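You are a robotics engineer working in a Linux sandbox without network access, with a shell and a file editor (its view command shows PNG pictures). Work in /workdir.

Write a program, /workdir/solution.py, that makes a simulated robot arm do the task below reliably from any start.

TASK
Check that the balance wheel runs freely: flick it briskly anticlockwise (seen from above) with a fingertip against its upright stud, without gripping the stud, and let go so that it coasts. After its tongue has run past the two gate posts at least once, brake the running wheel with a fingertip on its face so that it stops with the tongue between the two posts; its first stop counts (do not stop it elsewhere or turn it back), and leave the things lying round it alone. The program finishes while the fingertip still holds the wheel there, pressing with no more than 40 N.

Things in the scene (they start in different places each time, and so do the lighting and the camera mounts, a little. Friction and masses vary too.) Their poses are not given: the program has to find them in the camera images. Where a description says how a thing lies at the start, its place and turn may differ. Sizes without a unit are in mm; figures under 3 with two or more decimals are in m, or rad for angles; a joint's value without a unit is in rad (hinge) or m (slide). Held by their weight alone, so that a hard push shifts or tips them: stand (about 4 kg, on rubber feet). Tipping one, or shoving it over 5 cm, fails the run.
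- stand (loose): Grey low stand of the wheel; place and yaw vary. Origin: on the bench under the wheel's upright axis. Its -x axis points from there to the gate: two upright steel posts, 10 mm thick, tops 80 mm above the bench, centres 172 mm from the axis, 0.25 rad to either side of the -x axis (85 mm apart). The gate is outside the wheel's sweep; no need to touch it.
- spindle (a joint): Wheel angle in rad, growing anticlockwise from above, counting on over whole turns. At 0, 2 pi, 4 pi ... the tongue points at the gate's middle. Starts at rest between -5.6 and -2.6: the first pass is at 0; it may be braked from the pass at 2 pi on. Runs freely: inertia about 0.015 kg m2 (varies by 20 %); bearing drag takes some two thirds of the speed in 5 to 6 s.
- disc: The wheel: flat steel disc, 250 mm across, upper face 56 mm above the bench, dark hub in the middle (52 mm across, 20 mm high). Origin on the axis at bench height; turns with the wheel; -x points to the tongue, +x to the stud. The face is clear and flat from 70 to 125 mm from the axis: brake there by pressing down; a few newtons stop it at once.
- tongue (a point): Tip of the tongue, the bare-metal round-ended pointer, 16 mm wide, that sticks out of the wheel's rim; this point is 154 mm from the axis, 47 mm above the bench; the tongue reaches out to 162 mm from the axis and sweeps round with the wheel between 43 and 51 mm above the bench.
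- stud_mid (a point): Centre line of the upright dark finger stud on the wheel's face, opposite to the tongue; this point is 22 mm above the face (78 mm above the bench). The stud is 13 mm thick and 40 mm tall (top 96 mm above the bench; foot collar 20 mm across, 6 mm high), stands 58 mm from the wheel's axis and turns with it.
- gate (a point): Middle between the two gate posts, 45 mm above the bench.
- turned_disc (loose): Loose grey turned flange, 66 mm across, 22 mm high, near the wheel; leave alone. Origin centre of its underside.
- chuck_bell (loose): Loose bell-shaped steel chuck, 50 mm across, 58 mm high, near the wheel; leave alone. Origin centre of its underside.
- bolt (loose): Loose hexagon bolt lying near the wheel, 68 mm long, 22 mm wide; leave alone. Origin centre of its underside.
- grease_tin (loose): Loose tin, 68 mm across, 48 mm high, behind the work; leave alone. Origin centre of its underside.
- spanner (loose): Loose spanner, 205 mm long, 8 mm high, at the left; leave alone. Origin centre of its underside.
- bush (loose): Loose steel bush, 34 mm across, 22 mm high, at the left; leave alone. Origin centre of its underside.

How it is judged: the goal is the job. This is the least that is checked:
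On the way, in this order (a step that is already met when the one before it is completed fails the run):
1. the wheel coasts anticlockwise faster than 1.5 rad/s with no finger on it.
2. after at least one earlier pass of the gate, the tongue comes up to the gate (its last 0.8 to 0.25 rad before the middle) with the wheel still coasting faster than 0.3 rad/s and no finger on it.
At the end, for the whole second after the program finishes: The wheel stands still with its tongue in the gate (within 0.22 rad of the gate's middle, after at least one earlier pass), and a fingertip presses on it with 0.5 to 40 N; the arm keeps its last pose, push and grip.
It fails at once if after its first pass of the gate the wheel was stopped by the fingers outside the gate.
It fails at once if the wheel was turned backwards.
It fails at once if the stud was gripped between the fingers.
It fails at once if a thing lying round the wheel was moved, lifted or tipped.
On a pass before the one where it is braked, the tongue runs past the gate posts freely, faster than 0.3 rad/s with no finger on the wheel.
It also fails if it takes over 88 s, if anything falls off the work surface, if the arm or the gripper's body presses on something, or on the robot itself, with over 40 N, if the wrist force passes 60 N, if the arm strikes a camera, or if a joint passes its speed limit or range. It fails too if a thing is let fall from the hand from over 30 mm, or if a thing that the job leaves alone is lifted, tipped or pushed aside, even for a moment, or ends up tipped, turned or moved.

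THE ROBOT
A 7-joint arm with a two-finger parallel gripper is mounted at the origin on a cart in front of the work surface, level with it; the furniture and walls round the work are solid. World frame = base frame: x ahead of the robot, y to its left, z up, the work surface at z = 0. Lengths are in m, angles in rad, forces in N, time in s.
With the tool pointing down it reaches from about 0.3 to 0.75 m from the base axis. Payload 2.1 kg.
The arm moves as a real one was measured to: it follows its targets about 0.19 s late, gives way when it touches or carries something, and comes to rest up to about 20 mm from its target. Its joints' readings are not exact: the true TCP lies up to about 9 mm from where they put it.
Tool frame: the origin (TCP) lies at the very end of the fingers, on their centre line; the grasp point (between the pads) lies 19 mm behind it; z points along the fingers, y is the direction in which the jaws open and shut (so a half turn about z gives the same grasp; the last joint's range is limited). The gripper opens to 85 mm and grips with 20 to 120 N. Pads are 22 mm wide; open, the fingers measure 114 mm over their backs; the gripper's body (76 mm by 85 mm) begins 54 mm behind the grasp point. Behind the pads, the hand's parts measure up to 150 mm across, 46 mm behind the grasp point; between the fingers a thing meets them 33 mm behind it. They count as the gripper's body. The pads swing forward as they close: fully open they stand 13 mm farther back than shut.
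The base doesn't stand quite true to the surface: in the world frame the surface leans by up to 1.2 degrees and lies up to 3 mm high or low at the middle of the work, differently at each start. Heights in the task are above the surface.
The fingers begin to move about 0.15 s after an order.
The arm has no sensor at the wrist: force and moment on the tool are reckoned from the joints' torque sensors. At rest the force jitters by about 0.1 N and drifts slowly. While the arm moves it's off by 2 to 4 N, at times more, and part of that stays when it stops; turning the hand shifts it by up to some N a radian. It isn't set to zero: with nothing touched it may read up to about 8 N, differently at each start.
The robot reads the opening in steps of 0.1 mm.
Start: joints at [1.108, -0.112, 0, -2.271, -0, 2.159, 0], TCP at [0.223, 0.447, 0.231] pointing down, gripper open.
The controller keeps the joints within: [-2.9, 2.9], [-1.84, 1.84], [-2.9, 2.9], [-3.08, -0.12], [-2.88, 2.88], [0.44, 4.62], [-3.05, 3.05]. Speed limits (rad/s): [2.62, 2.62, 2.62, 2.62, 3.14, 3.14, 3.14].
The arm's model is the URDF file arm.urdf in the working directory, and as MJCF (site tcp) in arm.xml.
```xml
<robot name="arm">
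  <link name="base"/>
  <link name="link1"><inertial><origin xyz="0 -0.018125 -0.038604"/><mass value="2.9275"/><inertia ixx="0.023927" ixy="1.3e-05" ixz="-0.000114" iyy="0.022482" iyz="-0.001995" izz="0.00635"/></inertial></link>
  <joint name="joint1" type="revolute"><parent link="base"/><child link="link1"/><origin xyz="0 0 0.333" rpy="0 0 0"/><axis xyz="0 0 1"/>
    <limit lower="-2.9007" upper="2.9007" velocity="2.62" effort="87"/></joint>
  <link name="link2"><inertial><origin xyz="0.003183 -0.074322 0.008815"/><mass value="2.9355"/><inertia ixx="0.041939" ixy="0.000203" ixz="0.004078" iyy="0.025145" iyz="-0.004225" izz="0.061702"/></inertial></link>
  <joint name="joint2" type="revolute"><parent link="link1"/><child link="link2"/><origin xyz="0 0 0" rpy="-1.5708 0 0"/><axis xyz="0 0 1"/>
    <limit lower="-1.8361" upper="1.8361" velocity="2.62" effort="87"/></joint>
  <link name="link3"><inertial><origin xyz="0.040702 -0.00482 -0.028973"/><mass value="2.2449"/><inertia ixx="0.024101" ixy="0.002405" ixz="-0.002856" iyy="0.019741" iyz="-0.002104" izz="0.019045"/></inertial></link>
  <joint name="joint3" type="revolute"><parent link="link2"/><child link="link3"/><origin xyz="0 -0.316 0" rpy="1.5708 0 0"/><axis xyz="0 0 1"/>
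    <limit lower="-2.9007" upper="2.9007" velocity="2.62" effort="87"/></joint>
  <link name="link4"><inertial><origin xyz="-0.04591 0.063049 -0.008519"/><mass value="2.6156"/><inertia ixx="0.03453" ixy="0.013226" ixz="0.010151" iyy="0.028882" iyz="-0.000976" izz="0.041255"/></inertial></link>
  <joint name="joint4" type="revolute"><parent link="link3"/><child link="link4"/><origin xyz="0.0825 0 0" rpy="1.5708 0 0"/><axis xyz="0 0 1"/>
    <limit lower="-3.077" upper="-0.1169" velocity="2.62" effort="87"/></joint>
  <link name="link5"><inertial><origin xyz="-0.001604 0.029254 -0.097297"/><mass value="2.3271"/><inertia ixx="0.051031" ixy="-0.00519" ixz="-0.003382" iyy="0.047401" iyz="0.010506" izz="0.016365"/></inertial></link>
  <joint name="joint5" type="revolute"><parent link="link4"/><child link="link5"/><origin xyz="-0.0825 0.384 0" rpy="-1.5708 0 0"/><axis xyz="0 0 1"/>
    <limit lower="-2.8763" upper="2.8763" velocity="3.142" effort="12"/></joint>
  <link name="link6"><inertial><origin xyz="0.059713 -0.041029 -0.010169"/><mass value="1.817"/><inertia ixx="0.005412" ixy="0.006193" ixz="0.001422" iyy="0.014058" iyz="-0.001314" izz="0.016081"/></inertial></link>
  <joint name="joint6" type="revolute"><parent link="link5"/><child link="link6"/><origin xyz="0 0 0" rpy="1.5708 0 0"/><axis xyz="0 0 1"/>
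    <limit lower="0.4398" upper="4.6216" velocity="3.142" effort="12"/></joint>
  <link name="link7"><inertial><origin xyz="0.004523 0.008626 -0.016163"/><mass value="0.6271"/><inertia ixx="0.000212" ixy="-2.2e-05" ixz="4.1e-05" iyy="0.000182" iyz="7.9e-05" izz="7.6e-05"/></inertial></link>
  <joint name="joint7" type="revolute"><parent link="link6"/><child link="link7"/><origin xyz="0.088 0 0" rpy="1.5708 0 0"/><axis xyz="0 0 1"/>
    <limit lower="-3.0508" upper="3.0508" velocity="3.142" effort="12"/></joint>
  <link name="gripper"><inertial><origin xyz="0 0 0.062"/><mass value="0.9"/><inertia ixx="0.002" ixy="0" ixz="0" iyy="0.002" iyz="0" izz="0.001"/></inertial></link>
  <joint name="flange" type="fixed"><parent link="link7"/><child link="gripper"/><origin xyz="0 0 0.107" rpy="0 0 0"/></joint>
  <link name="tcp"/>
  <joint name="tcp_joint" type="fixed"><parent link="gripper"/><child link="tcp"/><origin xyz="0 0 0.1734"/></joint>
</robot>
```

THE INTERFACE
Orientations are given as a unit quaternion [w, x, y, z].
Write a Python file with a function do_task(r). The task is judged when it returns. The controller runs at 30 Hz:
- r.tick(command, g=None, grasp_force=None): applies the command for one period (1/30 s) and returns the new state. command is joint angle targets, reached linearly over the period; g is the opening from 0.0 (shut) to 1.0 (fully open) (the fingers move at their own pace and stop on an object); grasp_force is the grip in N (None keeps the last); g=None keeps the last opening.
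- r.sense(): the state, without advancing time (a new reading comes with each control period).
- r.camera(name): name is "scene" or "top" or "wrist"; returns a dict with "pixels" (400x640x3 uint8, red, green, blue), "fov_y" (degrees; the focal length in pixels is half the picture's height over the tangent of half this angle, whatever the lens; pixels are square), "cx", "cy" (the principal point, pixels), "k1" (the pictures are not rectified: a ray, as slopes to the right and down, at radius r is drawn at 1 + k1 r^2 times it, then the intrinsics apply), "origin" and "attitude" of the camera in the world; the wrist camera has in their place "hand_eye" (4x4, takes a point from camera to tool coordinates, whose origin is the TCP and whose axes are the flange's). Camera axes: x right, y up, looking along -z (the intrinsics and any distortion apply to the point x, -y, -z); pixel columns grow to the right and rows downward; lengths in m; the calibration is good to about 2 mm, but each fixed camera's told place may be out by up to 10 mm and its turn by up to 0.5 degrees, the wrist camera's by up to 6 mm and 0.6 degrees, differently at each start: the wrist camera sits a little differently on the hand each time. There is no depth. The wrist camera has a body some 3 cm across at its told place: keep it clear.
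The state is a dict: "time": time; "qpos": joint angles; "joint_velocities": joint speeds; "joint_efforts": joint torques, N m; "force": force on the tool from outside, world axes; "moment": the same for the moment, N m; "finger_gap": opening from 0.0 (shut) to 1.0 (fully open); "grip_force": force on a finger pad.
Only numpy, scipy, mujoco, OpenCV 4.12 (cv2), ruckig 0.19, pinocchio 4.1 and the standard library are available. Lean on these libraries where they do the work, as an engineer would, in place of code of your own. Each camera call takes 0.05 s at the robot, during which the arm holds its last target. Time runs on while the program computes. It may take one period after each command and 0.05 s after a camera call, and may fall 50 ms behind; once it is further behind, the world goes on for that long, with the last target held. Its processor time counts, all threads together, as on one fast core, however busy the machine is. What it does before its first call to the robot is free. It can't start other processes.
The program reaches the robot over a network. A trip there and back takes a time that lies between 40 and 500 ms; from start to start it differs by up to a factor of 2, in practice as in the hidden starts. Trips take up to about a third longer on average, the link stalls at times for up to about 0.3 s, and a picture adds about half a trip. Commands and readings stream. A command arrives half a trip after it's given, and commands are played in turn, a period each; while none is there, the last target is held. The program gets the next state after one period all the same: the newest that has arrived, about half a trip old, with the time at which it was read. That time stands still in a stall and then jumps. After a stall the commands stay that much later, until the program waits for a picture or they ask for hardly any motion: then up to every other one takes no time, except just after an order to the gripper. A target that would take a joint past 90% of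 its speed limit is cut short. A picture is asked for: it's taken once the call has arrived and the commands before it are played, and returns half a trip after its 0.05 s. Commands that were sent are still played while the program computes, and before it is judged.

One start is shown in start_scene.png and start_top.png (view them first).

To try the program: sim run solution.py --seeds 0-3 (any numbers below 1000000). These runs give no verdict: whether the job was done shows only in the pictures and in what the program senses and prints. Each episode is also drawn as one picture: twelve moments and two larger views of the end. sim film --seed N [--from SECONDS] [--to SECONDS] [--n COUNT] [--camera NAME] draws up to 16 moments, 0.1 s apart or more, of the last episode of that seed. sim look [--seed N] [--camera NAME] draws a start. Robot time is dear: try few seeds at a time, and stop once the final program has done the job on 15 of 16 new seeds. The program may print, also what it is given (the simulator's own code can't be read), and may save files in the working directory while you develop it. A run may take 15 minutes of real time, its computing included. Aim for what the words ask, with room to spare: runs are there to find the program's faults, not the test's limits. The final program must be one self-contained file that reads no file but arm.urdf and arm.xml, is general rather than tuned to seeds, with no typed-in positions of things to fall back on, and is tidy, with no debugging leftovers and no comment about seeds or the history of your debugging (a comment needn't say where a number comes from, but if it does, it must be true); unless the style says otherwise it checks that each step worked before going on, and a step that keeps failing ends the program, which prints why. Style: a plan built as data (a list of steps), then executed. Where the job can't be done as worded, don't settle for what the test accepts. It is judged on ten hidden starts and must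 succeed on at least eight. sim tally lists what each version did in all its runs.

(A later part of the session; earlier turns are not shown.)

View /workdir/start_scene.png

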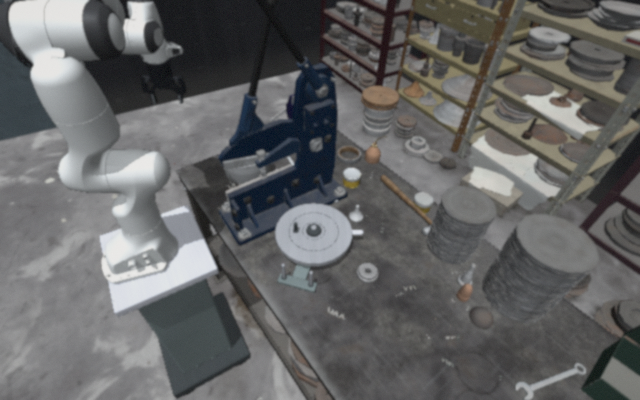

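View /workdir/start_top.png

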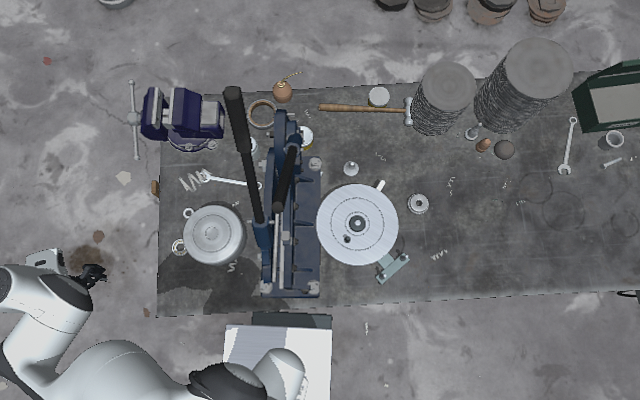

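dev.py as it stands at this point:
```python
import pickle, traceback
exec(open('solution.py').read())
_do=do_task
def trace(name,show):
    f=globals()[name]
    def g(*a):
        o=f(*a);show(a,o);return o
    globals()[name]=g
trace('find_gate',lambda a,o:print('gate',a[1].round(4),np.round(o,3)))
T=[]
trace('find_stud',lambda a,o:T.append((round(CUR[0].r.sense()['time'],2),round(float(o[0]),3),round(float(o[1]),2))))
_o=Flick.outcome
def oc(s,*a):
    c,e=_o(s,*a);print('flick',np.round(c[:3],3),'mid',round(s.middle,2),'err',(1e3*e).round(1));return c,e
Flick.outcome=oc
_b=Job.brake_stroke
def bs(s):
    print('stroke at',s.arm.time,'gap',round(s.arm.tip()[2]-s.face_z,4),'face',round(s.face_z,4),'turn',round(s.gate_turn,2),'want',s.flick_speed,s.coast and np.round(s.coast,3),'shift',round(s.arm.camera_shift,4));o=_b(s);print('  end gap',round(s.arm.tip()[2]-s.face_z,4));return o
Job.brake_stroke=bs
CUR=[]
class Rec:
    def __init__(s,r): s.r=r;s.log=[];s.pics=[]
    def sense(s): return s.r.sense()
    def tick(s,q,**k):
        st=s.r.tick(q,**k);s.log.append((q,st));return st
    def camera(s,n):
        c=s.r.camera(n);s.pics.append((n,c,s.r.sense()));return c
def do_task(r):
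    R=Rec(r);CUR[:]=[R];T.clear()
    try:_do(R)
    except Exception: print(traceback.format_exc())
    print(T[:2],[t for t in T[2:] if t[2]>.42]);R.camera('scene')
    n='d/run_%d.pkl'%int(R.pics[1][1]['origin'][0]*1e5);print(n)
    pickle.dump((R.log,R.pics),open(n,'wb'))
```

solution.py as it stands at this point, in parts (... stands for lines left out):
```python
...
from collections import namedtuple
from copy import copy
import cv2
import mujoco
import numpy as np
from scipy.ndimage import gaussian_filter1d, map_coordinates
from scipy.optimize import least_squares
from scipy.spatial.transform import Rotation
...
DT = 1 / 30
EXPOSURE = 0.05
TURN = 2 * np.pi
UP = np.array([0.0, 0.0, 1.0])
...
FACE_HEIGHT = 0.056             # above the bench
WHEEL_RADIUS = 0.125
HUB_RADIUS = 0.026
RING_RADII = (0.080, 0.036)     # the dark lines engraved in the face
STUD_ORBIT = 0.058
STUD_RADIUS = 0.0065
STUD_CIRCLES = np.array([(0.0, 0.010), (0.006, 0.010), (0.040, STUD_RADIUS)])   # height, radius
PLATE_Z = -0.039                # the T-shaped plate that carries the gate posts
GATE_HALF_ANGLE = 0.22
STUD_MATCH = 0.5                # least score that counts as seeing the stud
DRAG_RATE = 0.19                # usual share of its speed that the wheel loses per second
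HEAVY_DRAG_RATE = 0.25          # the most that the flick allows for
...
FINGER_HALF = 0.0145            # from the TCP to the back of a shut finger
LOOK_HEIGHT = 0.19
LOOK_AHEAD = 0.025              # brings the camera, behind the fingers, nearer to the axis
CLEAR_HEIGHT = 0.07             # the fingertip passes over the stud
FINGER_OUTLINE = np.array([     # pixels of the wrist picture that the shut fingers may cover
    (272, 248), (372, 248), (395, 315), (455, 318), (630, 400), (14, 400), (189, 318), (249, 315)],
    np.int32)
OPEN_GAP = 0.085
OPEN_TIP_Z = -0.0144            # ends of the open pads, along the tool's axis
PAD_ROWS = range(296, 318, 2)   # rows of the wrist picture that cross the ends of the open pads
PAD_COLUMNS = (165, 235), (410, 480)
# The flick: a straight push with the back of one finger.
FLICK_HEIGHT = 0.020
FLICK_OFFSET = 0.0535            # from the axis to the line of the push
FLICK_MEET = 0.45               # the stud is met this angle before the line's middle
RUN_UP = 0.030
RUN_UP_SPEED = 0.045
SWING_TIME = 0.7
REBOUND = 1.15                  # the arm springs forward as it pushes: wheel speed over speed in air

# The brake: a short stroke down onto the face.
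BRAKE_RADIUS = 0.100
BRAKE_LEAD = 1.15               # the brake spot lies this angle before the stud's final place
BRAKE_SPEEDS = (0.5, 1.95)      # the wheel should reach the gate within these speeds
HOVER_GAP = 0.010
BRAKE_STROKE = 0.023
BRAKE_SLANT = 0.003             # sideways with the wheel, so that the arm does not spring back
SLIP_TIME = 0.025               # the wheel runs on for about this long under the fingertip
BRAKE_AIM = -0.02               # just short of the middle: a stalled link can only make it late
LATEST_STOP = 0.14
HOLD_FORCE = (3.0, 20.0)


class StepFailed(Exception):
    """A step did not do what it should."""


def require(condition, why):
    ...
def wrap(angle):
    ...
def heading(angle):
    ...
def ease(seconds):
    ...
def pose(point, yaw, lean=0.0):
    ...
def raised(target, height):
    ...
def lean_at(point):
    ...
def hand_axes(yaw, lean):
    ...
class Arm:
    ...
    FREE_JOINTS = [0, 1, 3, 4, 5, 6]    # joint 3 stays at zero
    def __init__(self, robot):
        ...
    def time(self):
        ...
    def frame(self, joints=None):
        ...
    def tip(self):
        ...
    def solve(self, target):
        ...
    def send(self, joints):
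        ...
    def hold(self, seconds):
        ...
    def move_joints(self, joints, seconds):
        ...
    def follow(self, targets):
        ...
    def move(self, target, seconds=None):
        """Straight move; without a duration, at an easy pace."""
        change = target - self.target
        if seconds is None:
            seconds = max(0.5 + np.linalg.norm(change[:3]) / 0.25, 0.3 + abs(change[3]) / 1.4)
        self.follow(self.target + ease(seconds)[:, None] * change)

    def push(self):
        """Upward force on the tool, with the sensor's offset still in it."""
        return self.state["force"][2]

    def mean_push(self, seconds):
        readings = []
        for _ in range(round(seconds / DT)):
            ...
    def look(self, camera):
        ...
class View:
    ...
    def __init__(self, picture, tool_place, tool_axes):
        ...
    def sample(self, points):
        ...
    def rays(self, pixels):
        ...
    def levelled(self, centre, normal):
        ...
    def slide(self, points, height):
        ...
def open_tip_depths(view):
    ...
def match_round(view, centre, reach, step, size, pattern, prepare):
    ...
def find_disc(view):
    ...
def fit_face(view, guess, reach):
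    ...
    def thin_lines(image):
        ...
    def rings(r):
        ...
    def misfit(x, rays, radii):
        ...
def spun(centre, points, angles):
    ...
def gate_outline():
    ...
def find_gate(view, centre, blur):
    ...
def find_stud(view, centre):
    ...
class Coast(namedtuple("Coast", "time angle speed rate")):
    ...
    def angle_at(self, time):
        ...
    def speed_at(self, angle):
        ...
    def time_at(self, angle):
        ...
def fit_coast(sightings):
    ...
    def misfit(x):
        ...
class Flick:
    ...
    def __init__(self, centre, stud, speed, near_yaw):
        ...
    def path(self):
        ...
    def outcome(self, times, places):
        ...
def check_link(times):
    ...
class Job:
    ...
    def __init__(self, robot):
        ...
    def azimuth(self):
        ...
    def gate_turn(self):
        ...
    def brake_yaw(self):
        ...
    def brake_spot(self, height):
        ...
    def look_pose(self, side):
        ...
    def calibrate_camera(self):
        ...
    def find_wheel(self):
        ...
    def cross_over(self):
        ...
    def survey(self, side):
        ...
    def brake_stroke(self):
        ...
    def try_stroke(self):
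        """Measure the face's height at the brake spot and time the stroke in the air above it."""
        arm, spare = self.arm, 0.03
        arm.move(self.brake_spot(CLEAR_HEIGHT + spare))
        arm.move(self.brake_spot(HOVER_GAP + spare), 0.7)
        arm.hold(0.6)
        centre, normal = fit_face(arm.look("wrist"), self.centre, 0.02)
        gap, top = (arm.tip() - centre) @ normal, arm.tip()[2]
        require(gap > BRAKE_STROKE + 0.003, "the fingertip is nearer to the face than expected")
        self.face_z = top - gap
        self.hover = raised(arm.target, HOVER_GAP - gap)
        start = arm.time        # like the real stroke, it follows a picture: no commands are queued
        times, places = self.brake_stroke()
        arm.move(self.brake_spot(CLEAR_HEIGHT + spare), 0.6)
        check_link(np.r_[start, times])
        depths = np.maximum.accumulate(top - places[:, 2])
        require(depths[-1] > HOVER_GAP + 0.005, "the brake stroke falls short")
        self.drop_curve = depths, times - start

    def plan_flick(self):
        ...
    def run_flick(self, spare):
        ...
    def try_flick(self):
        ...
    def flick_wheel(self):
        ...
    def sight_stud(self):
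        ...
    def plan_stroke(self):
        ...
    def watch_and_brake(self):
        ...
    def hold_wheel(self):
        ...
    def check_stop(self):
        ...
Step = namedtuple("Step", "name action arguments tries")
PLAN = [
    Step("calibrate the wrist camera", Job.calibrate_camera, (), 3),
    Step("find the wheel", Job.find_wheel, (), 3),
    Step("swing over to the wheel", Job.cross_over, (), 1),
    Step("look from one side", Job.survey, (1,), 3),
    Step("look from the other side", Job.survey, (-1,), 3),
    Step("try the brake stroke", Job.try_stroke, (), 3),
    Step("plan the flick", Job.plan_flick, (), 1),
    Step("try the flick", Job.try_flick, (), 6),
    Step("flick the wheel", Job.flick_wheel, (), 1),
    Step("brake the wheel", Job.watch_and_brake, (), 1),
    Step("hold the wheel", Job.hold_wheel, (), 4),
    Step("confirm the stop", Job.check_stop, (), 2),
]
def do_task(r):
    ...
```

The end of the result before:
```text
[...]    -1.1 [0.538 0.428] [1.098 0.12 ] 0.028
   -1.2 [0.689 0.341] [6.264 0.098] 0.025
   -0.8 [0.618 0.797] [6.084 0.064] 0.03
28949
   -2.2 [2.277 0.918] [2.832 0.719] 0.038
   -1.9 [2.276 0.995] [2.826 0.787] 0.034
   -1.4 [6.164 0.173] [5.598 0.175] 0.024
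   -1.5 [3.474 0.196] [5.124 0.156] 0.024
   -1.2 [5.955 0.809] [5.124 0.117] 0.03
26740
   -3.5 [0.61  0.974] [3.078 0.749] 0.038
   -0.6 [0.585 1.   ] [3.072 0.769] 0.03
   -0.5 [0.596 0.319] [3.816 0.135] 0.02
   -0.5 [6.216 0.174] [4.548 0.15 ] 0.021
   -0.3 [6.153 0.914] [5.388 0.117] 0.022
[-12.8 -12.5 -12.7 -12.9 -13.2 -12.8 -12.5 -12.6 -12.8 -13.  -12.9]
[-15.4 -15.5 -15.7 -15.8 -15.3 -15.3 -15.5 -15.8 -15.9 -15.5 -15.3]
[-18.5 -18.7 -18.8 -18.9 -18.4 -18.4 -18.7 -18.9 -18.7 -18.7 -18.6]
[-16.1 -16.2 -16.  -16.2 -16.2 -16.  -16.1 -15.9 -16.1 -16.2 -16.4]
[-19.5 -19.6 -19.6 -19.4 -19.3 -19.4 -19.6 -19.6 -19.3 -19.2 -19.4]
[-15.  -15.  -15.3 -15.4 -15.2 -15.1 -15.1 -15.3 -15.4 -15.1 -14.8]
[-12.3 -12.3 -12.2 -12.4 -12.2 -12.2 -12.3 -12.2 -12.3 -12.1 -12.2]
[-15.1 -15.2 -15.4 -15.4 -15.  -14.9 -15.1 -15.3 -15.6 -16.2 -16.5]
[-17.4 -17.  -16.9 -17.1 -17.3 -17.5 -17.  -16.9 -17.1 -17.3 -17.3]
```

```bash
cd /workdir; sim run dev.py --seeds 15,18,19,23
```

```text
seed 15: ran (34.46 s, 0.24 s of it while the program computed)
  peaks (forces smoothed over 0.04 s; joint_speed as a share of its limit): {'wrist_N': 14.96, 'joint_speed': 0.72}
  printed:
    gate [ 0.472 -0.324  0.056] [2.808 0.909]
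    gate [ 0.4757 -0.3414  0.0527] [2.814 0.688]
    gate [ 0.4638 -0.3414  0.0521] [2.808 0.727]
    stroke at 13.2917 gap 0.0337 face 0.0518 turn 0.3 want None None shift 0.0039
      end gap 0.0135
    flick [18.392  2.898  2.746] mid 2.52 err [ 1.6 -1.1 -4. ]
    try the flick, attempt 1 of 6: line 4 mm off, speed +12% off
    flick [21.758  2.778  2.403] mid 2.52 err [-0.3  0.2 -0.3]
    flick [25.258  2.804  2.455] mid 2.52 err [-1.1  0.8 -0.8]
    stroke at 31.1583 gap 0.012 face 0.0518 turn 0.3 want 2.4501523498330973 [30.908 11.698  0.824  0.196] shift 0.0039
      end gap 0.0001
    The fingertip presses with 5.0 N.
    The wheel left the finger at about 2.6 rad/s, made 1 free pass(es) and was braked at 0.72 rad/s. Its tongue stands -0.019 rad from the gate's middle.
    Done.
    [(7.42, 2.075, 0.88), (10.9, 2.065, 1.0)] [(28.99, 3.379, 0.61), (29.15, 3.587, 0.85), (29.3, 3.758, 0.91), (29.46, 3.926, 0.91), (29.61, 4.103, 0.77), (29.76, 4.274, 0.81), (29.92, 4.437, 0.85), (30.07, 4.589, 0.91), (30.23, 4.731, 0.94), (30.38, 4.879, 0.96), (30.53, 5.015, 0.94), (30.68, 5.153, 0.91), (30.84, 5.287, 0.85), (30.99, 5.414, 0.8), (32.52, 5.933, 0.84), (32.98, 5.933, 0.84)]
    d/run_24297.pkl
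seed 18: ran (29.2 s, 0.07 s of it while the program computed)
  peaks (forces smoothed over 0.04 s; joint_speed as a share of its limit): {'wrist_N': 13.28, 'joint_speed': 0.68}
  printed:
    gate [ 0.504 -0.26   0.056] [2.796 0.923]
    gate [ 0.4993 -0.2749  0.0604] [2.808 0.606]
    gate [ 0.4991 -0.2841  0.0575] [2.802 0.725]
    stroke at 13.1167 gap 0.0323 face 0.0601 turn 0.17 want None None shift 0.0043
      end gap 0.0117
    flick [18.05   3.905  2.112] mid 3.72 err [-0.1 -0.  -1.9]
    flick [21.55   3.9    2.589] mid 3.72 err [-5.8 -3.8  0.8]
    stroke at 25.8667 gap 0.0101 face 0.0601 turn 0.17 want 2.1874878711021433 [25.644 11.493  1.232  0.193] shift 0.0043
      end gap 0.0002
    The fingertip presses with 4.5 N.
    The wheel left the finger at about 2.7 rad/s, made 1 free pass(es) and was braked at 1.09 rad/s. Its tongue stands +0.033 rad from the gate's middle.
    Done.
    [(7.32, 3.27, 1.0), (10.78, 3.267, 0.98)] [(24.41, 3.356, 0.63), (24.58, 3.607, 0.7), (24.74, 3.871, 0.92), (24.91, 4.098, 0.81), (25.07, 4.348, 0.81), (25.24, 4.578, 0.88), (25.4, 4.798, 0.89), (25.57, 5.001, 0.87), (25.73, 5.209, 0.81), (27.23, 5.982, 0.83), (27.7, 5.98, 0.84)]
    d/run_21486.pkl
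seed 19: ran (33.2 s, 0.05 s of it while the program computed)
  peaks (forces smoothed over 0.04 s; joint_speed as a share of its limit): {'wrist_N': 13.61, 'joint_speed': 0.66}
  printed:
    gate [ 0.544 -0.252  0.056] [3.006 0.868]
    gate [ 0.5378 -0.2754  0.0575] [3.012 0.723]
    gate [ 0.5324 -0.2771  0.0557] [3.006 0.787]
    stroke at 13.1417 gap 0.0325 face 0.0573 turn 0.34 want None None shift 0.0002
      end gap 0.012
    flick [18.175  2.225  2.73 ] mid 1.93 err [ 2.  -5.3 -9.1]
    try the flick, attempt 1 of 6: line 11 mm off, speed +4% off
    flick [21.608  2.208  2.598] mid 1.93 err [-0.1  0.4  0.4]
    flick [25.108  2.19   2.824] mid 1.93 err [-1.5  4.1 -0.8]
    stroke at 29.8917 gap 0.0101 face 0.0573 turn 0.34 want 2.621173096981885 [29.672 11.639  1.343  0.189] shift 0.0002
      end gap 0.0002
    The fingertip presses with 3.9 N.
    The wheel left the finger at about 3.1 rad/s, made 1 free pass(es) and was braked at 1.19 rad/s. Its tongue stands +0.029 rad from the gate's middle.
    Done.
    [(7.37, 1.478, 0.89), (10.82, 1.476, 1.0)] [(28.51, 3.463, 0.48), (28.67, 3.74, 0.88), (28.82, 3.978, 0.92), (28.98, 4.226, 0.81), (29.13, 4.473, 0.81), (29.29, 4.698, 0.85), (29.45, 4.926, 0.91), (29.6, 5.147, 0.88), (29.76, 5.354, 0.83), (31.25, 6.181, 0.86), (31.71, 6.18, 0.86)]
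    d/run_23347.pkl
seed 23: ran (29.92 s, 0.18 s of it while the program computed)
  peaks (forces smoothed over 0.04 s; joint_speed as a share of its limit): {'wrist_N': 15.2, 'joint_speed': 0.7}
  printed:
    gate [ 0.464 -0.288  0.056] [3.198 0.794]
    gate [ 0.4626 -0.2891  0.0628] [3.222 0.676]
    gate [ 0.4669 -0.2952  0.0608] [3.216 0.729]
    stroke at 13.5167 gap 0.0306 face 0.0647 turn 0.64 want None None shift 0.0051
      end gap 0.0101
    flick [18.617  3.375  2.402] mid 3.17 err [-2.  -0.1 -1.5]
    flick [22.15   3.448  2.58 ] mid 3.17 err [-1.9 -0.1  0. ]
    stroke at 26.425 gap 0.0105 face 0.0647 turn 0.64 want 2.395481872359944 [26.122 11.652  1.406  0.191] shift 0.0051
      end gap 0.0004
    The fingertip presses with 4.0 N.
    The wheel left the finger at about 3.0 rad/s, made 1 free pass(es) and was braked at 1.22 rad/s. Its tongue stands +0.025 rad from the gate's middle.
    Done.
    [(7.6, 2.738, 0.96), (11.1, 2.725, 1.0)] [(25.18, 3.734, 0.57), (25.38, 4.075, 0.84), (25.59, 4.436, 0.82), (25.81, 4.757, 0.91), (26.02, 5.069, 0.92), (26.23, 5.369, 0.91), (27.84, 0.103, 0.83), (28.36, 0.103, 0.82)]
    d/run_23872.pkl
seed 15 drawn, picture: /workdir/pics/film_14_15.png
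seed 18 drawn, picture: /workdir/pics/film_14_18.png
seed 19 drawn, picture: /workdir/pics/film_14_19.png
seed 23 drawn, picture: /workdir/pics/film_14_23.png
4 run
```

```bash
cd /workdir; python3 - <<'E'
s=open('solution.py').read()
def rep(a,b):
    global s
    assert a in s,a
    s=s.replace(a,b)
rep("REBOUND = 1.15                  # the arm springs forward as it pushes: wheel speed over speed in air","REBOUND = 1.1                   # the arm springs forward as it pushes, so the wheel runs faster")
rep("BRAKE_STROKE = 0.023","BRAKE_STROKE = 0.026")
rep("arm, spare = self.arm, 0.03","arm, spare = self.arm, 0.035")
rep("HOLD_FORCE = (3.0, 20.0)","HOLD_FORCE = (4.0, 20.0)")
rep('''    def push(self):
        """Upward force on the tool, with the sensor's offset still in it."""''','''    def push(self):
        """Upward force on the tool, with the reading's offset still in it."""''')
open('solution.py','w').write(s)
E
sed 's/^_do=do_task/_do=do_task;REBOUND=0.88/' dev.py > devfast.py; sim run devfast.py --seeds 12; cat solution.py; awk 'length>100' solution.py
```

```text
seed 12: ran (32.39 s, 0.19 s of it while the program computed)
  peaks (forces smoothed over 0.04 s; joint_speed as a share of its limit): {'wrist_N': 15.55, 'joint_speed': 0.69}
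  printed:
    gate [ 0.484 -0.276  0.056] [2.754 0.942]
    gate [ 0.484  -0.296   0.0606] [2.76  0.743]
    gate [ 0.4829 -0.2942  0.0598] [2.76  0.819]
    stroke at 13.325 gap 0.0362 face 0.0627 turn 0.17 want None None shift 0.0039
      end gap 0.012
    flick [18.425  2.153  3.542] mid 1.8 err [ 1.3 -5.6 -9.4]
    try the flick, attempt 1 of 6: line 11 mm off, speed +4% off
    flick [21.925  2.133  3.356] mid 1.8 err [-0.1  0.5  0.4]
    flick [25.492  2.082  3.573] mid 1.8 err [-1.4  6.1 -0.4]
    stroke at 28.95 gap 0.0097 face 0.0627 turn 0.17 want 3.391924858743415 [28.75  11.085  1.928  0.191] shift 0.0039
      end gap 0.0002
    The fingertip presses with 5.4 N.
    The wheel left the finger at about 3.6 rad/s, made 1 free pass(es) and was braked at 1.72 rad/s. Its tongue stands -0.004 rad from the gate's middle.
    Done.
    [(7.46, 1.348, 0.91), (10.97, 1.345, 1.0)] [(28.26, 3.592, 0.96), (28.45, 4.003, 0.85), (28.65, 4.411, 0.99), (28.85, 4.8, 1.0), (30.35, 5.897, 0.84), (30.84, 5.898, 0.85)]
    d/run_22641.pkl
seed 12 drawn, picture: /workdir/pics/film_15_12.png
1 run
"""Flick the balance wheel, let it coast past the gate, and brake it with the tongue in the gate.

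The shut fingers serve as one fingertip. The wheel is found with the top camera and measured
with the wrist camera; it runs so freely that it is not touched before the flick. The flick and
the brake stroke are both tried in the air first, so that the arm's lag and friction are known
when they matter. While the wheel coasts, the wrist camera follows the stud to time the stroke.

Angles of the stud, the tongue and the gate are world directions seen from the wheel's axis.
"""
from collections import namedtuple
from copy import copy

import cv2
import mujoco
import numpy as np
from scipy.ndimage import gaussian_filter1d, map_coordinates
from scipy.optimize import least_squares
from scipy.spatial.transform import Rotation

cv2.setNumThreads(1)

DT = 1 / 30
EXPOSURE = 0.05
TURN = 2 * np.pi
UP = np.array([0.0, 0.0, 1.0])

# The wheel and its stand. Heights are relative to the wheel's face.
FACE_HEIGHT = 0.056             # above the bench
WHEEL_RADIUS = 0.125
HUB_RADIUS = 0.026
RING_RADII = (0.080, 0.036)     # the dark lines engraved in the face
STUD_ORBIT = 0.058
STUD_RADIUS = 0.0065
STUD_CIRCLES = np.array([(0.0, 0.010), (0.006, 0.010), (0.040, STUD_RADIUS)])   # height, radius
PLATE_Z = -0.039                # the T-shaped plate that carries the gate posts
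GATE_HALF_ANGLE = 0.22
STUD_MATCH = 0.5                # least score that counts as seeing the stud
DRAG_RATE = 0.19                # usual share of its speed that the wheel loses per second
HEAVY_DRAG_RATE = 0.25          # the most that the flick allows for

# The hand.
FINGER_HALF = 0.0145            # from the TCP to the back of a shut finger
LOOK_HEIGHT = 0.19
LOOK_AHEAD = 0.025              # brings the camera, behind the fingers, nearer to the axis
CLEAR_HEIGHT = 0.07             # the fingertip passes over the stud
FINGER_OUTLINE = np.array([     # pixels of the wrist picture that the shut fingers may cover
    (272, 248), (372, 248), (395, 315), (455, 318), (630, 400), (14, 400), (189, 318), (249, 315)],
    np.int32)
OPEN_GAP = 0.085
OPEN_TIP_Z = -0.0144            # ends of the open pads, along the tool's axis
PAD_ROWS = range(296, 318, 2)   # rows of the wrist picture that cross the ends of the open pads
PAD_COLUMNS = (165, 235), (410, 480)

# The flick: a straight push with the back of one finger.
FLICK_HEIGHT = 0.020
FLICK_OFFSET = 0.0535            # from the axis to the line of the push
FLICK_MEET = 0.45               # the stud is met this angle before the line's middle
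RUN_UP = 0.030
RUN_UP_SPEED = 0.045
SWING_TIME = 0.7
REBOUND = 1.1                   # the arm springs forward as it pushes, so the wheel runs faster

# The brake: a short stroke down onto the face.
BRAKE_RADIUS = 0.100
BRAKE_LEAD = 1.15               # the brake spot lies this angle before the stud's final place
BRAKE_SPEEDS = (0.5, 1.95)      # the wheel should reach the gate within these speeds
HOVER_GAP = 0.010
BRAKE_STROKE = 0.026
BRAKE_SLANT = 0.003             # sideways with the wheel, so that the arm does not spring back
SLIP_TIME = 0.025               # the wheel runs on for about this long under the fingertip
BRAKE_AIM = -0.02               # just short of the middle: a stalled link can only make it late
LATEST_STOP = 0.14
HOLD_FORCE = (4.0, 20.0)


class StepFailed(Exception):
    """A step did not do what it should."""


def require(condition, why):
    if not condition:
        raise StepFailed(why)


def wrap(angle):
    return (angle + np.pi) % TURN - np.pi


def heading(angle):
    """Level unit vector(s) in the given direction(s)."""
    return np.stack([np.cos(angle), np.sin(angle), np.zeros_like(angle)], axis=-1)


def ease(seconds):
    """Minimum-jerk progress from 0 to 1, one value for each control period."""
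    count = max(1, round(seconds / DT))
    u = np.arange(1, count + 1) / count
    return u ** 3 * (10 - 15 * u + 6 * u * u)


# ------------------------------------------------------------------------------------ the arm

def pose(point, yaw, lean=0.0):
    """Hand pointing down, its x axis towards yaw, its top leaning to the right by lean."""
    return np.array([*point, yaw, lean])


def raised(target, height):
    return target + [0, 0, height, 0, 0]


def lean_at(point):
    """Lean that keeps the wrist off the bench shear, which stands straight ahead of the robot."""
    return np.interp(point[1], (-0.36, -0.24), (0.0, 0.34))


def hand_axes(yaw, lean):
    return Rotation.from_euler("xzx", [np.pi, yaw, lean]).as_matrix()


class Arm:
    """Kinematics, motion and senses of the robot."""

    FREE_JOINTS = [0, 1, 3, 4, 5, 6]    # joint 3 stays at zero

    def __init__(self, robot):
        self.robot = robot
        self.model = mujoco.MjModel.from_xml_path("arm.xml")
        self.data = mujoco.MjData(self.model)
        self.state = robot.sense()
        self.joints = np.array(self.state["qpos"])
        self.target = None
        self.camera_shift = 0.0     # correction of the wrist camera's place along the tool's axis

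    @property
    def time(self):
        return self.state["time"]

    def frame(self, joints=None):
        """Place and axes of the tool, as read unless joints are given."""
        self.data.qpos[:] = self.state["qpos"] if joints is None else joints
        mujoco.mj_kinematics(self.model, self.data)
        return self.data.site_xpos[0].copy(), self.data.site_xmat[0].reshape(3, 3).copy()

    def tip(self):
        return self.frame()[0]

    def solve(self, target):
        axes = hand_axes(*target[3:])
        joints, jacobian = self.joints.copy(), np.zeros((6, 7))
        joints[2] = 0.0
        for _ in range(50):
            place, now = self.frame(joints)
            error = np.r_[target[:3] - place, Rotation.from_matrix(axes @ now.T).as_rotvec()]
            if np.abs(error).max() < 1e-5:
                break
            mujoco.mj_comPos(self.model, self.data)
            mujoco.mj_jacSite(self.model, self.data, jacobian[:3], jacobian[3:], 0)
            step = np.linalg.solve(jacobian[:, self.FREE_JOINTS], error)
            joints[self.FREE_JOINTS] += step / max(1.0, np.abs(step).max() / 0.3)
        low, high = self.model.jnt_range.T
        require(np.abs(error).max() < 1e-3 and np.all((low < joints) & (joints < high)),
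                f"the arm cannot reach {target.round(2)}")
        return joints

    def send(self, joints):
        self.joints = joints
        self.state = self.robot.tick(joints, g=0.0, grasp_force=40.0)

    def hold(self, seconds):
        for _ in range(round(seconds / DT)):
            self.send(self.joints)

    def move_joints(self, joints, seconds):
        start = self.joints
        for u in ease(seconds):
            self.send(start + u * (joints - start))

    def follow(self, targets):
        """Play one target each period; return the times and tip places read meanwhile."""
        times, places = [], []
        for target in targets:
            self.target = target
            self.send(self.solve(target))
            times.append(self.time)
            places.append(self.tip())
        return np.array(times), np.array(places)

    def move(self, target, seconds=None):
        """Straight move; without a duration, at an easy pace."""
        change = target - self.target
        if seconds is None:
            seconds = max(0.5 + np.linalg.norm(change[:3]) / 0.25, 0.3 + abs(change[3]) / 1.4)
        self.follow(self.target + ease(seconds)[:, None] * change)

    def push(self):
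        """Upward force on the tool, with the reading's offset still in it."""
        return self.state["force"][2]

    def mean_push(self, seconds):
        readings = []
        for _ in range(round(seconds / DT)):
            self.send(self.joints)
            readings.append(self.push())
        return float(np.mean(readings))

    def look(self, camera):
        picture = self.robot.camera(camera)
        self.state = self.robot.sense()
        place, axes = self.frame()
        return View(picture, place + self.camera_shift * axes[:, 2], axes)


# ------------------------------------------------------------------------------------- vision

class View:
    """A picture that is sampled at world points, as log brightness, which tames shadows."""

    def __init__(self, picture, tool_place, tool_axes):
        self.picture = picture
        self.image = np.log(cv2.cvtColor(picture["pixels"], cv2.COLOR_RGB2GRAY) + np.float32(5))
        self.focal = self.image.shape[0] / 2 / np.tan(np.radians(picture["fov_y"]) / 2)
        if "hand_eye" in picture:
            mount = np.asarray(picture["hand_eye"])
            self.axes = tool_axes @ mount[:3, :3]
            self.origin = tool_place + tool_axes @ mount[:3, 3]
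            fingers = np.zeros(self.image.shape, np.uint8)
            cv2.fillPoly(fingers, [FINGER_OUTLINE], 1)
            self.image[fingers > 0] = np.nan
        else:
            self.axes = Rotation.from_quat(np.roll(picture["attitude"], -1)).as_matrix()
            self.origin = np.asarray(picture["origin"])

    def sample(self, points):
        """Log brightness at the points; NaN where they are out of sight."""
        local = (points - self.origin) @ self.axes
        x, y = local[..., 0] / -local[..., 2], local[..., 1] / local[..., 2]
        scale = self.focal * (1 + self.picture["k1"] * np.minimum(x * x + y * y, 2.0))
        pixels = [self.picture["cy"] + scale * y, self.picture["cx"] + scale * x]
        return map_coordinates(self.image, pixels, order=1, cval=np.nan)

    def rays(self, pixels):
        """Lines of sight through (column, row) pixels, one unit deep, in camera axes."""
        drawn = (pixels - [self.picture["cx"], self.picture["cy"]]) / self.focal
        slopes = drawn
        for _ in range(5):
            slopes = drawn / (1 + self.picture["k1"] * np.sum(slopes ** 2, axis=1, keepdims=True))
        return np.c_[slopes, np.ones(len(slopes))] * [1, -1, -1]

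    def levelled(self, centre, normal):
        """This view, turned about centre so that the plane with the given normal is level."""
        turn = Rotation.from_rotvec(np.cross(normal, UP)).as_matrix()
        view = copy(self)
        view.axes, view.origin = turn @ self.axes, centre + turn @ (self.origin - centre)
        return view

    def slide(self, points, height):
        """Move points along their lines of sight to the given height."""
        rays = points - self.origin
        return self.origin + rays * (height - self.origin[2]) / rays[..., 2:]


def open_tip_depths(view):
    """Place of the open pads' ends along the tool's axis, row by row, from their known gap."""
    grey = view.picture["pixels"].mean(axis=2)
    depths = []
    for row in PAD_ROWS:
        line = grey[row - 1:row + 2].mean(axis=0)
        edges = []
        for (first, last), sign in zip(PAD_COLUMNS, (1, -1)):
            near = first + np.argmax(sign * np.diff(np.log(line + 20))[first:last]) + np.r_[-2:3]
            steps = np.maximum(sign * np.diff(line)[near], 1e-6)
            edges.append((np.average(near + 0.5, weights=steps), row))
        left, right = view.rays(np.array(edges))
        middle = (left + right) / 2 * OPEN_GAP / (right[0] - left[0])
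        depths.append((np.asarray(view.picture["hand_eye"]) @ [*middle, 1])[2])
    return np.array(depths)


def match_round(view, centre, reach, step, size, pattern, prepare):
    """Best place and score of a round pattern on the level plane within reach of centre."""
    margin = round(size / step)
    count = round(reach / step) + margin
    x, y = np.meshgrid(*[np.arange(-count, count + 1) * step] * 2, indexing="ij")
    points = centre + np.dstack([x, y, np.zeros_like(x)])
    image = view.sample(points)
    image = prepare(np.nan_to_num(image, nan=np.nanmedian(image)))
    middle = slice(count - margin, count + margin + 1)
    template = pattern(np.hypot(x, y)[middle, middle]).astype(np.float32)
    scores = cv2.matchTemplate(image, template, cv2.TM_CCOEFF_NORMED)
    row, column = np.unravel_index(scores.argmax(), scores.shape)
    return points[row + margin, column + margin], scores.max()


def find_disc(view):
    """Rough centre of the face: a bright disc with a dark hub, anywhere in the arm's reach."""
    centre, score = match_round(view, np.array([0.4, 0.0, FACE_HEIGHT]), 0.55, 0.004, 0.148,
                                lambda r: (r > HUB_RADIUS) & (r < WHEEL_RADIUS), lambda im: im)
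    require(score > 0.5, "the top camera does not see the wheel")
    return centre


def fit_face(view, guess, reach):
    """Centre and normal of the wheel's face, from its engraved rings."""
    def thin_lines(image):
        lines = cv2.morphologyEx(image, cv2.MORPH_BLACKHAT, np.ones((5, 5), np.uint8))
        return np.minimum(lines, 0.3)

    def rings(r):
        return sum(np.exp(-0.5 * ((r - radius) / 0.0025) ** 2) for radius in RING_RADII)

    def misfit(x, rays, radii):
        middle, normal = x[:3] - view.origin, np.r_[x[3:], 1.0]
        hits = rays * ((middle @ normal) / (rays @ normal))[:, None]
        return np.r_[np.linalg.norm(hits - middle, axis=1) - radii, 0.002 * x[3:]]

    face = np.r_[match_round(view, guess, reach, 0.001, 0.088, rings, thin_lines)[0], 0.0, 0.0]
    spokes = heading(np.linspace(0, TURN, 120, endpoint=False))
    for width, noise in ((0.009, 0.0007), (0.006, 0.0003)):
        points, radii = [], []
        for radius in RING_RADII:
            along = radius + np.arange(-width, width, 0.00025)
            level = view.sample(face[:3] + spokes[:, None] * along[:, None])
            depth = np.nan_to_num(np.minimum(level[:, :-16], level[:, 16:]) - level[:, 8:-8])
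            seen = depth.max(axis=1) > 0.1
< truncated lines 347-442 >
... 0.03]

    speed = np.median((np.diff(angles) / np.diff(times))[-5:])
    fit = least_squares(misfit, [angles[-1], speed, DRAG_RATE], loss="soft_l1", max_nfev=25)
    agreeing = np.sum(np.abs(fit.fun[:-1]) < 2.5)
    return Coast(times[-1], *fit.x) if agreeing >= max(3, 0.7 * len(times)) else None


class Flick:
    """The straight push that starts the wheel, with the corrections learnt by trying it."""

    def __init__(self, centre, stud, speed, near_yaw):
        self.centre = centre
        self.middle = stud + FLICK_MEET
        self.out, self.ahead = heading(self.middle), heading(self.middle + np.pi / 2)
        self.yaw = near_yaw + wrap(2 * (self.middle - near_yaw)) / 2
        self.peak = 1.05 * speed * STUD_ORBIT
        self.shift = np.zeros(3)

    def path(self):
        """Targets: a slow run-up, a swing through the stud, and a rise out of its way."""
        swing = np.arange(DT, SWING_TIME + DT / 2, DT) / SWING_TIME
        floor = RUN_UP_SPEED * np.minimum(1, 2 - 2 * swing)
        speeds = np.r_[np.full(round(RUN_UP / RUN_UP_SPEED / DT), RUN_UP_SPEED),
                       floor + (self.peak - floor) * np.sin(np.pi * swing) ** 2, np.zeros(6)]
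        along = np.cumsum(speeds) * DT
        fastest = 0.22 * STUD_ORBIT - FINGER_HALF - STUD_RADIUS
        along += fastest - along[speeds.argmax()]
        rise = ease(0.45) * (CLEAR_HEIGHT - FLICK_HEIGHT)
        height = FLICK_HEIGHT + np.r_[np.zeros(len(along) - len(rise)), rise]
        points = (self.centre + self.shift + FLICK_OFFSET * self.out
                  + along[:, None] * self.ahead + height[:, None] * UP)
        return np.array([pose(point, self.yaw, lean_at(self.centre)) for point in points])

    def outcome(self, times, places):
        """What a push along the read path gives: the wheel's coast and the path's error."""
        times, first = np.unique(times, return_index=True)
        places = places[first] - self.centre
        along = places @ self.ahead + FINGER_HALF + STUD_RADIUS
        near = np.abs(along) < STUD_ORBIT * np.sin(FLICK_MEET)
        require(near.sum() >= 3, "the finger did not run through the flick")
        angles = np.arcsin(np.clip(along / STUD_ORBIT, -0.6, 0.6))
        speeds = np.gradient(angles, times)
        best = speeds.argmax()
        error = (((places[near] @ self.out).mean() - FLICK_OFFSET) * self.out
                 + (places[near, 2].mean() - FLICK_HEIGHT) * UP)
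        return Coast(times[best], self.middle + angles[best], speeds[best], DRAG_RATE), error


# ------------------------------------------------------------------------------------ the job

def check_link(times):
    require(np.diff(times).max() < 0.12, "the link stalled")


class Job:
    """The steps of the job and what they have found out so far."""

    def __init__(self, robot):
        self.arm = Arm(robot)
        self.centre = self.gate = self.stud = None
        self.surveys = {}           # side: (centre, gate) as seen by the wrist camera
        self.face_z = None          # the tip's height reading when it touches the face
        self.hover = None           # target that puts the tip HOVER_GAP above the face
        self.drop_curve = None      # (depths, delays) of the brake stroke
        self.flick = None
        self.flick_speed = None     # the wheel speed that the flick should suggest in the air
        self.second_pass = None     # the stud's angle when the tongue is in the gate a second time
        self.release = None         # the coast as the flick's path suggests it
        self.coast = None           # the coast as seen
        self.goal = None            # the stud's angle at the pass that is braked
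        self.free_push = None       # the force reading just before the brake stroke

    @property
    def azimuth(self):
        return np.arctan2(self.centre[1], self.centre[0])

    @property
    def gate_turn(self):
        """How far the gate is turned from facing the robot."""
        return wrap(self.gate - self.azimuth - np.pi)

    @property
    def brake_yaw(self):
        return self.azimuth + np.clip(self.gate_turn - BRAKE_LEAD, -1.7, 0.2)

    def brake_spot(self, height):
        """Above the face, with the camera over the stud's last stretch before the stop."""
        yaw = self.brake_yaw
        return pose(self.centre + BRAKE_RADIUS * heading(yaw) + height * UP, yaw)

    def look_pose(self, side):
        """Aimed at the wheel, with the gate to the camera's right (1) or left (-1)."""
        yaw = self.azimuth + np.clip(self.gate_turn, -0.6, 1.05) + side * np.pi / 2
        lean = min(lean_at(self.centre), 0.2)
        return pose(self.centre + hand_axes(yaw, lean) @ [LOOK_AHEAD, 0, -LOOK_HEIGHT], yaw, lean)

    def calibrate_camera(self):
        """Correct the wrist camera's distance from the fingertips while they are still open."""
        depths = open_tip_depths(self.arm.look("wrist"))
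        depth = np.median(depths)
        require(np.median(np.abs(depths - depth)) < 0.001 and abs(OPEN_TIP_Z - depth) < 0.009,
                "the wrist camera does not see the open pads")
        self.arm.camera_shift = OPEN_TIP_Z - depth

    def find_wheel(self):
        view = self.arm.look("top")
        self.centre = find_disc(view)
        self.gate, match = find_gate(view, self.centre, 0.004)
        require(match > 0.25, "the top camera does not see the gate")

    def cross_over(self):
        """Swing round with the arm folded, inside the levers of the bench shear."""
        arm = self.arm
        start, end = arm.joints[0], self.azimuth - 0.3
        folded = arm.solve(pose(0.22 * heading(start) + 0.41 * UP, start))
        arm.move_joints(folded, 1.5)
        arm.move_joints(np.r_[end, folded[1:]], 2.0)
        arm.target = pose(0.22 * heading(end) + 0.41 * UP, end)
        arm.hold(0.5)
        require(np.linalg.norm(arm.tip() - arm.target[:3]) < 0.08, "the arm was held up")
        require(arm.state["finger_gap"] < 0.05, "the fingers did not shut")

    def survey(self, side):
        """Measure wheel and gate; looks from opposite sides cancel the camera's offset."""
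        self.arm.move(self.look_pose(side))
        self.arm.hold(0.7)
        view = self.arm.look("wrist")
        centre, normal = fit_face(view, self.centre, 0.06)
        self.centre, view = centre, view.levelled(centre, normal)
        gate, match = find_gate(view, centre, 0.002)
        require(match > 0.3 and abs(wrap(gate - self.gate)) < 0.12,
                "the wrist camera does not see the gate where it should be")
        self.stud, match = find_stud(view, centre)
        require(match > STUD_MATCH, "the wrist camera does not see the stud")
        self.surveys[side] = centre, gate
        centres, gates = zip(*self.surveys.values())
        self.centre = np.mean(centres, axis=0)
        self.gate = gate + np.mean(wrap(np.array(gates) - gate))

    def brake_stroke(self):
        """Step down and wait; return the times and the tip's places."""
        step = pose(BRAKE_SLANT * heading(self.azimuth + np.pi / 2) - BRAKE_STROKE * UP, 0.0)
        shares = np.minimum(1, np.arange(1, 28) / 3)
        return self.arm.follow(self.arm.target + shares[:, None] * step)

    def try_stroke(self):
        """Measure the face's height at the brake spot and time the stroke in the air above it."""
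        arm, spare = self.arm, 0.035
        arm.move(self.brake_spot(CLEAR_HEIGHT + spare))
        arm.move(self.brake_spot(HOVER_GAP + spare), 0.7)
        arm.hold(0.6)
        centre, normal = fit_face(arm.look("wrist"), self.centre, 0.02)
        gap, top = (arm.tip() - centre) @ normal, arm.tip()[2]
        require(gap > BRAKE_STROKE + 0.003, "the fingertip is nearer to the face than expected")
        self.face_z = top - gap
        self.hover = raised(arm.target, HOVER_GAP - gap)
        start = arm.time        # like the real stroke, it follows a picture: no commands are queued
        times, places = self.brake_stroke()
        arm.move(self.brake_spot(CLEAR_HEIGHT + spare), 0.6)
        check_link(np.r_[start, times])
        depths = np.maximum.accumulate(top - places[:, 2])
        require(depths[-1] > HOVER_GAP + 0.005, "the brake stroke falls short")
        self.drop_curve = depths, times - start

    def plan_flick(self):
        """Choose a speed that carries the wheel to its second pass even with heavy drag."""
        run = (self.gate - self.stud - np.pi) % TURN + TURN
        self.second_pass = self.stud + run
        self.flick_speed = (BRAKE_SPEEDS[0] + HEAVY_DRAG_RATE * (run - 2 * FLICK_MEET)) / REBOUND
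        self.flick = Flick(self.centre, self.stud, self.flick_speed,
                           max(self.brake_yaw, self.azimuth - 1.05))
        for target in self.flick.path()[[0, -1]]:
            self.arm.solve(target)

    def run_flick(self, spare):
        """Play the flick, spare above its place; return the times and the tip's places."""
        arm, path = self.arm, raised(self.flick.path(), spare)
        arm.move(raised(path[0], CLEAR_HEIGHT - FLICK_HEIGHT))
        arm.move(path[0], 0.7)
        arm.hold(0.3)
        times, places = arm.follow(path)
        return times, places - spare * UP

    def try_flick(self):
        """Try the flick above the stud and correct it; done once the corrections are small."""
        times, places = self.run_flick(0.047)
        check_link(times)
        coast, error = self.flick.outcome(times, places)
        ratio = self.flick_speed / coast.speed
        self.flick.shift -= error
        self.flick.peak *= np.clip(ratio, 0.8, 1.25)
        require(np.linalg.norm(error) < 0.004 and abs(ratio - 1) < 0.08,
                f"line {1000 * np.linalg.norm(error):.0f} mm off, speed {1 / ratio - 1:+.0%} off")

    def flick_wheel(self):
        """Flick, then go over the stud to the brake spot and down to the hover."""
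        arm = self.arm
        self.release, _ = self.flick.outcome(*self.run_flick(0.0))
        change = self.hover - arm.target
        turning = ease(max(1.6, abs(change[3]) / 1.1))
        across, down = np.ones_like(turning), np.zeros_like(turning)
        across[:30], down[-21:] = ease(1.0), ease(0.7)
        arm.follow(arm.target + np.c_[across, across, down, turning, across] * change)
        arm.hold(0.2)

    def sight_stud(self):
        """The stud's direction in a new wrist picture, or None if it is not in sight."""
        view = self.arm.look("wrist")
        try:
            centre, normal = fit_face(view, self.centre, 0.02)
        except StepFailed:
            return None
        stud, match = find_stud(view.levelled(centre, normal), centre)
        return stud if match > STUD_MATCH else None

    def plan_stroke(self):
        """Choose the pass to brake; return when the stroke must start, or None if there is none."""
        coast = self.coast
        delay = np.interp(self.arm.tip()[2] - self.face_z, *self.drop_curve) + SLIP_TIME
        earliest_stop = coast.angle_at(self.arm.time + delay)
        self.goal = self.second_pass
        while (coast.speed_at(self.goal) > BRAKE_SPEEDS[1]
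               or earliest_stop > self.goal + LATEST_STOP):
            self.goal += TURN
        if coast.speed_at(self.goal) < 0.2:
            return None
        return coast.time_at(self.goal + BRAKE_AIM) - delay

    def watch_and_brake(self):
        """Follow the stud until there is no time for another picture, then brake."""
        arm = self.arm
        sightings, calls, start = [], [], None
        while start is None or start - arm.time > np.median(calls) + DT:
            require(arm.time < self.release.time + 20, "the wheel does not coast up to the gate")
            asked = arm.time
            stud = self.sight_stud()
            calls.append(arm.time - asked)
            # A call lasts the exposure and three half trips; a slow one has no sure time.
            if stud is not None and calls[-1] < np.median(calls) + 0.06:
                age = EXPOSURE + (np.median(calls) - EXPOSURE) / 3
                sightings.append((arm.time - age, stud))
                coast = fit_coast(sightings)
                if coast is not None:
                    turns = round((self.release.angle - coast.angle_at(self.release.time)) / TURN)
                    self.coast = coast._replace(angle=coast.angle + turns * TURN)
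            if self.coast is not None:
                start = self.plan_stroke()
        self.free_push = arm.push()
        while arm.time < start - DT / 2:
            arm.send(arm.joints)
        self.brake_stroke()

    def hold_wheel(self):
        """See that the fingertip presses firmly but lightly."""
        force = self.arm.mean_push(0.3) - self.free_push
        if not HOLD_FORCE[0] < force < HOLD_FORCE[1]:
            self.arm.move(raised(self.arm.target, -0.004 if force < HOLD_FORCE[1] else 0.004), 0.4)
            self.arm.hold(0.4)
            raise StepFailed(f"the fingertip presses with {force:.1f} N")
        print(f"The fingertip presses with {force:.1f} N.")

    def check_stop(self):
        first = self.sight_stud()
        self.arm.hold(0.3)
        second = self.sight_stud()
        require(first is not None and second is not None, "the stud is not in sight")
        require(abs(wrap(second - first)) < 0.02, "the wheel is still turning")
        miss = wrap(second - self.goal)
        require(abs(miss) < GATE_HALF_ANGLE, f"the tongue stands {miss:+.2f} rad from the middle")
        coast = self.coast
        print(f"The wheel left the finger at about {coast.speed_at(self.release.angle):.1f} rad/s, "
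              f"made {1 + round((self.goal - self.second_pass) / TURN)} free pass(es) and was "
              f"braked at {coast.speed_at(self.goal):.2f} rad/s. "
              f"Its tongue stands {miss:+.3f} rad from the gate's middle.")


Step = namedtuple("Step", "name action arguments tries")

PLAN = [
    Step("calibrate the wrist camera", Job.calibrate_camera, (), 3),
    Step("find the wheel", Job.find_wheel, (), 3),
    Step("swing over to the wheel", Job.cross_over, (), 1),
    Step("look from one side", Job.survey, (1,), 3),
    Step("look from the other side", Job.survey, (-1,), 3),
    Step("try the brake stroke", Job.try_stroke, (), 3),
    Step("plan the flick", Job.plan_flick, (), 1),
    Step("try the flick", Job.try_flick, (), 6),
    Step("flick the wheel", Job.flick_wheel, (), 1),
    Step("brake the wheel", Job.watch_and_brake, (), 1),
    Step("hold the wheel", Job.hold_wheel, (), 4),
    Step("confirm the stop", Job.check_stop, (), 2),
]


def do_task(r):
    job = Job(r)
    for step in PLAN:
        for attempt in range(1, step.tries + 1):
            try:
                step.action(job, *step.arguments)
                break
            except StepFailed as failure:
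                print(f"{step.name}, attempt {attempt} of {step.tries}: {failure}")
        else:
            print(f"Stopped: could not {step.name}.")
            return
    print("Done.")
```

```bash
cd /workdir; sed -i 's/^FLICK_OFFSET = 0.0535  */FLICK_OFFSET = 0.0535           /' solution.py; sed 's/^_do=do_task/_do=do_task;REBOUND=0.74/' dev.py > devfast.py; sim run devfast.py --seeds 16; sim run solution.py --seeds 100-103
```

```text
seed 16: ran (31.54 s, 0.15 s of it while the program computed)
  peaks (forces smoothed over 0.04 s; joint_speed as a share of its limit): {'wrist_N': 18.03, 'joint_speed': 0.69}
  printed:
    gate [ 0.468 -0.264  0.056] [3.39  0.901]
    gate [ 0.4705 -0.2615  0.0628] [3.402 0.737]
    gate [ 0.4732 -0.2701  0.0607] [3.396 0.765]
    stroke at 13.15 gap 0.0361 face 0.0639 turn 0.77 want None None shift 0.0033
      end gap 0.0123
    flick [18.283  3.622  3.818] mid 3.25 err [-0.3 -0.  -0.6]
    flick [21.883  3.594  4.338] mid 3.25 err [-5.7 -0.6 -0.2]
    stroke at 28.2667 gap 0.0106 face 0.0639 turn 0.77 want 3.7589799718922436 [28.153 18.566  1.102  0.218] shift 0.0033
      end gap 0.0
    The fingertip presses with 5.8 N.
    The wheel left the finger at about 4.4 rad/s, made 2 free pass(es) and was braked at 0.98 rad/s. Its tongue stands -0.013 rad from the gate's middle.
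    Done.
    [(7.37, 2.816, 0.96), (10.8, 2.797, 1.0)] [(24.02, 4.687, 0.79), (24.18, 5.069, 0.89), (24.32, 5.459, 0.82), (24.47, 5.814, 0.75), (24.61, 6.187, 0.91), (24.76, 0.266, 0.86), (24.9, 0.579, 0.7), (26.64, 3.895, 0.62), (26.78, 4.135, 0.92), (26.93, 4.347, 0.87), (27.07, 4.542, 0.83), (27.22, 4.76, 0.82), (27.37, 4.949, 0.84), (27.51, 5.142, 0.88), (27.66, 5.32, 0.82), (27.8, 5.492, 0.82), (27.94, 5.666, 0.78), (28.09, 5.829, 0.72), (28.23, 6.01, 0.86), (29.62, 0.243, 0.83), (30.06, 0.244, 0.84)]
    d/run_24090.pkl
seed 16 drawn, picture: /workdir/pics/film_16_16.png
1 run
seed 100: ran (29.16 s, 0.15 s of it while the program computed)
  peaks (forces smoothed over 0.04 s; joint_speed as a share of its limit): {'wrist_N': 15.65, 'joint_speed': 0.69}
  printed:
    The fingertip presses with 6.3 N.
    The wheel left the finger at about 2.7 rad/s, made 1 free pass(es) and was braked at 1.12 rad/s. Its tongue stands +0.025 rad from the gate's middle.
    Done.
seed 101: ran (32.52 s, 0.17 s of it while the program computed)
  peaks (forces smoothed over 0.04 s; joint_speed as a share of its limit): {'wrist_N': 18.38, 'joint_speed': 0.72}
  printed:
    try the flick, attempt 1 of 6: line 10 mm off, speed +10% off
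    The fingertip presses with 7.0 N.
    The wheel left the finger at about 3.5 rad/s, made 1 free pass(es) and was braked at 1.62 rad/s. Its tongue stands -0.194 rad from the gate's middle.
    Done.
seed 102: ran (29.28 s, 0.17 s of it while the program computed)
  peaks (forces smoothed over 0.04 s; joint_speed as a share of its limit): {'wrist_N': 17.57, 'joint_speed': 0.66}
  printed:
    The fingertip presses with 7.3 N.
    The wheel left the finger at about 2.9 rad/s, made 1 free pass(es) and was braked at 1.15 rad/s. Its tongue stands -0.016 rad from the gate's middle.
    Done.
seed 103: ran (32.95 s, 0.11 s of it while the program computed)
  peaks (forces smoothed over 0.04 s; joint_speed as a share of its limit): {'wrist_N': 18.4, 'joint_speed': 0.69}
  printed:
    try the flick, attempt 1 of 6: the link stalled
    The fingertip presses with 5.1 N.
    The wheel left the finger at about 2.7 rad/s, made 1 free pass(es) and was braked at 1.01 rad/s. Its tongue stands -0.054 rad from the gate's middle.
    Done.
seed 100 drawn, picture: /workdir/pics/film_20_100.png
seed 101 drawn, picture: /workdir/pics/film_20_101.png
seed 102 drawn, picture: /workdir/pics/film_20_102.png
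seed 103 drawn, picture: /workdir/pics/film_20_103.png
4 run
```

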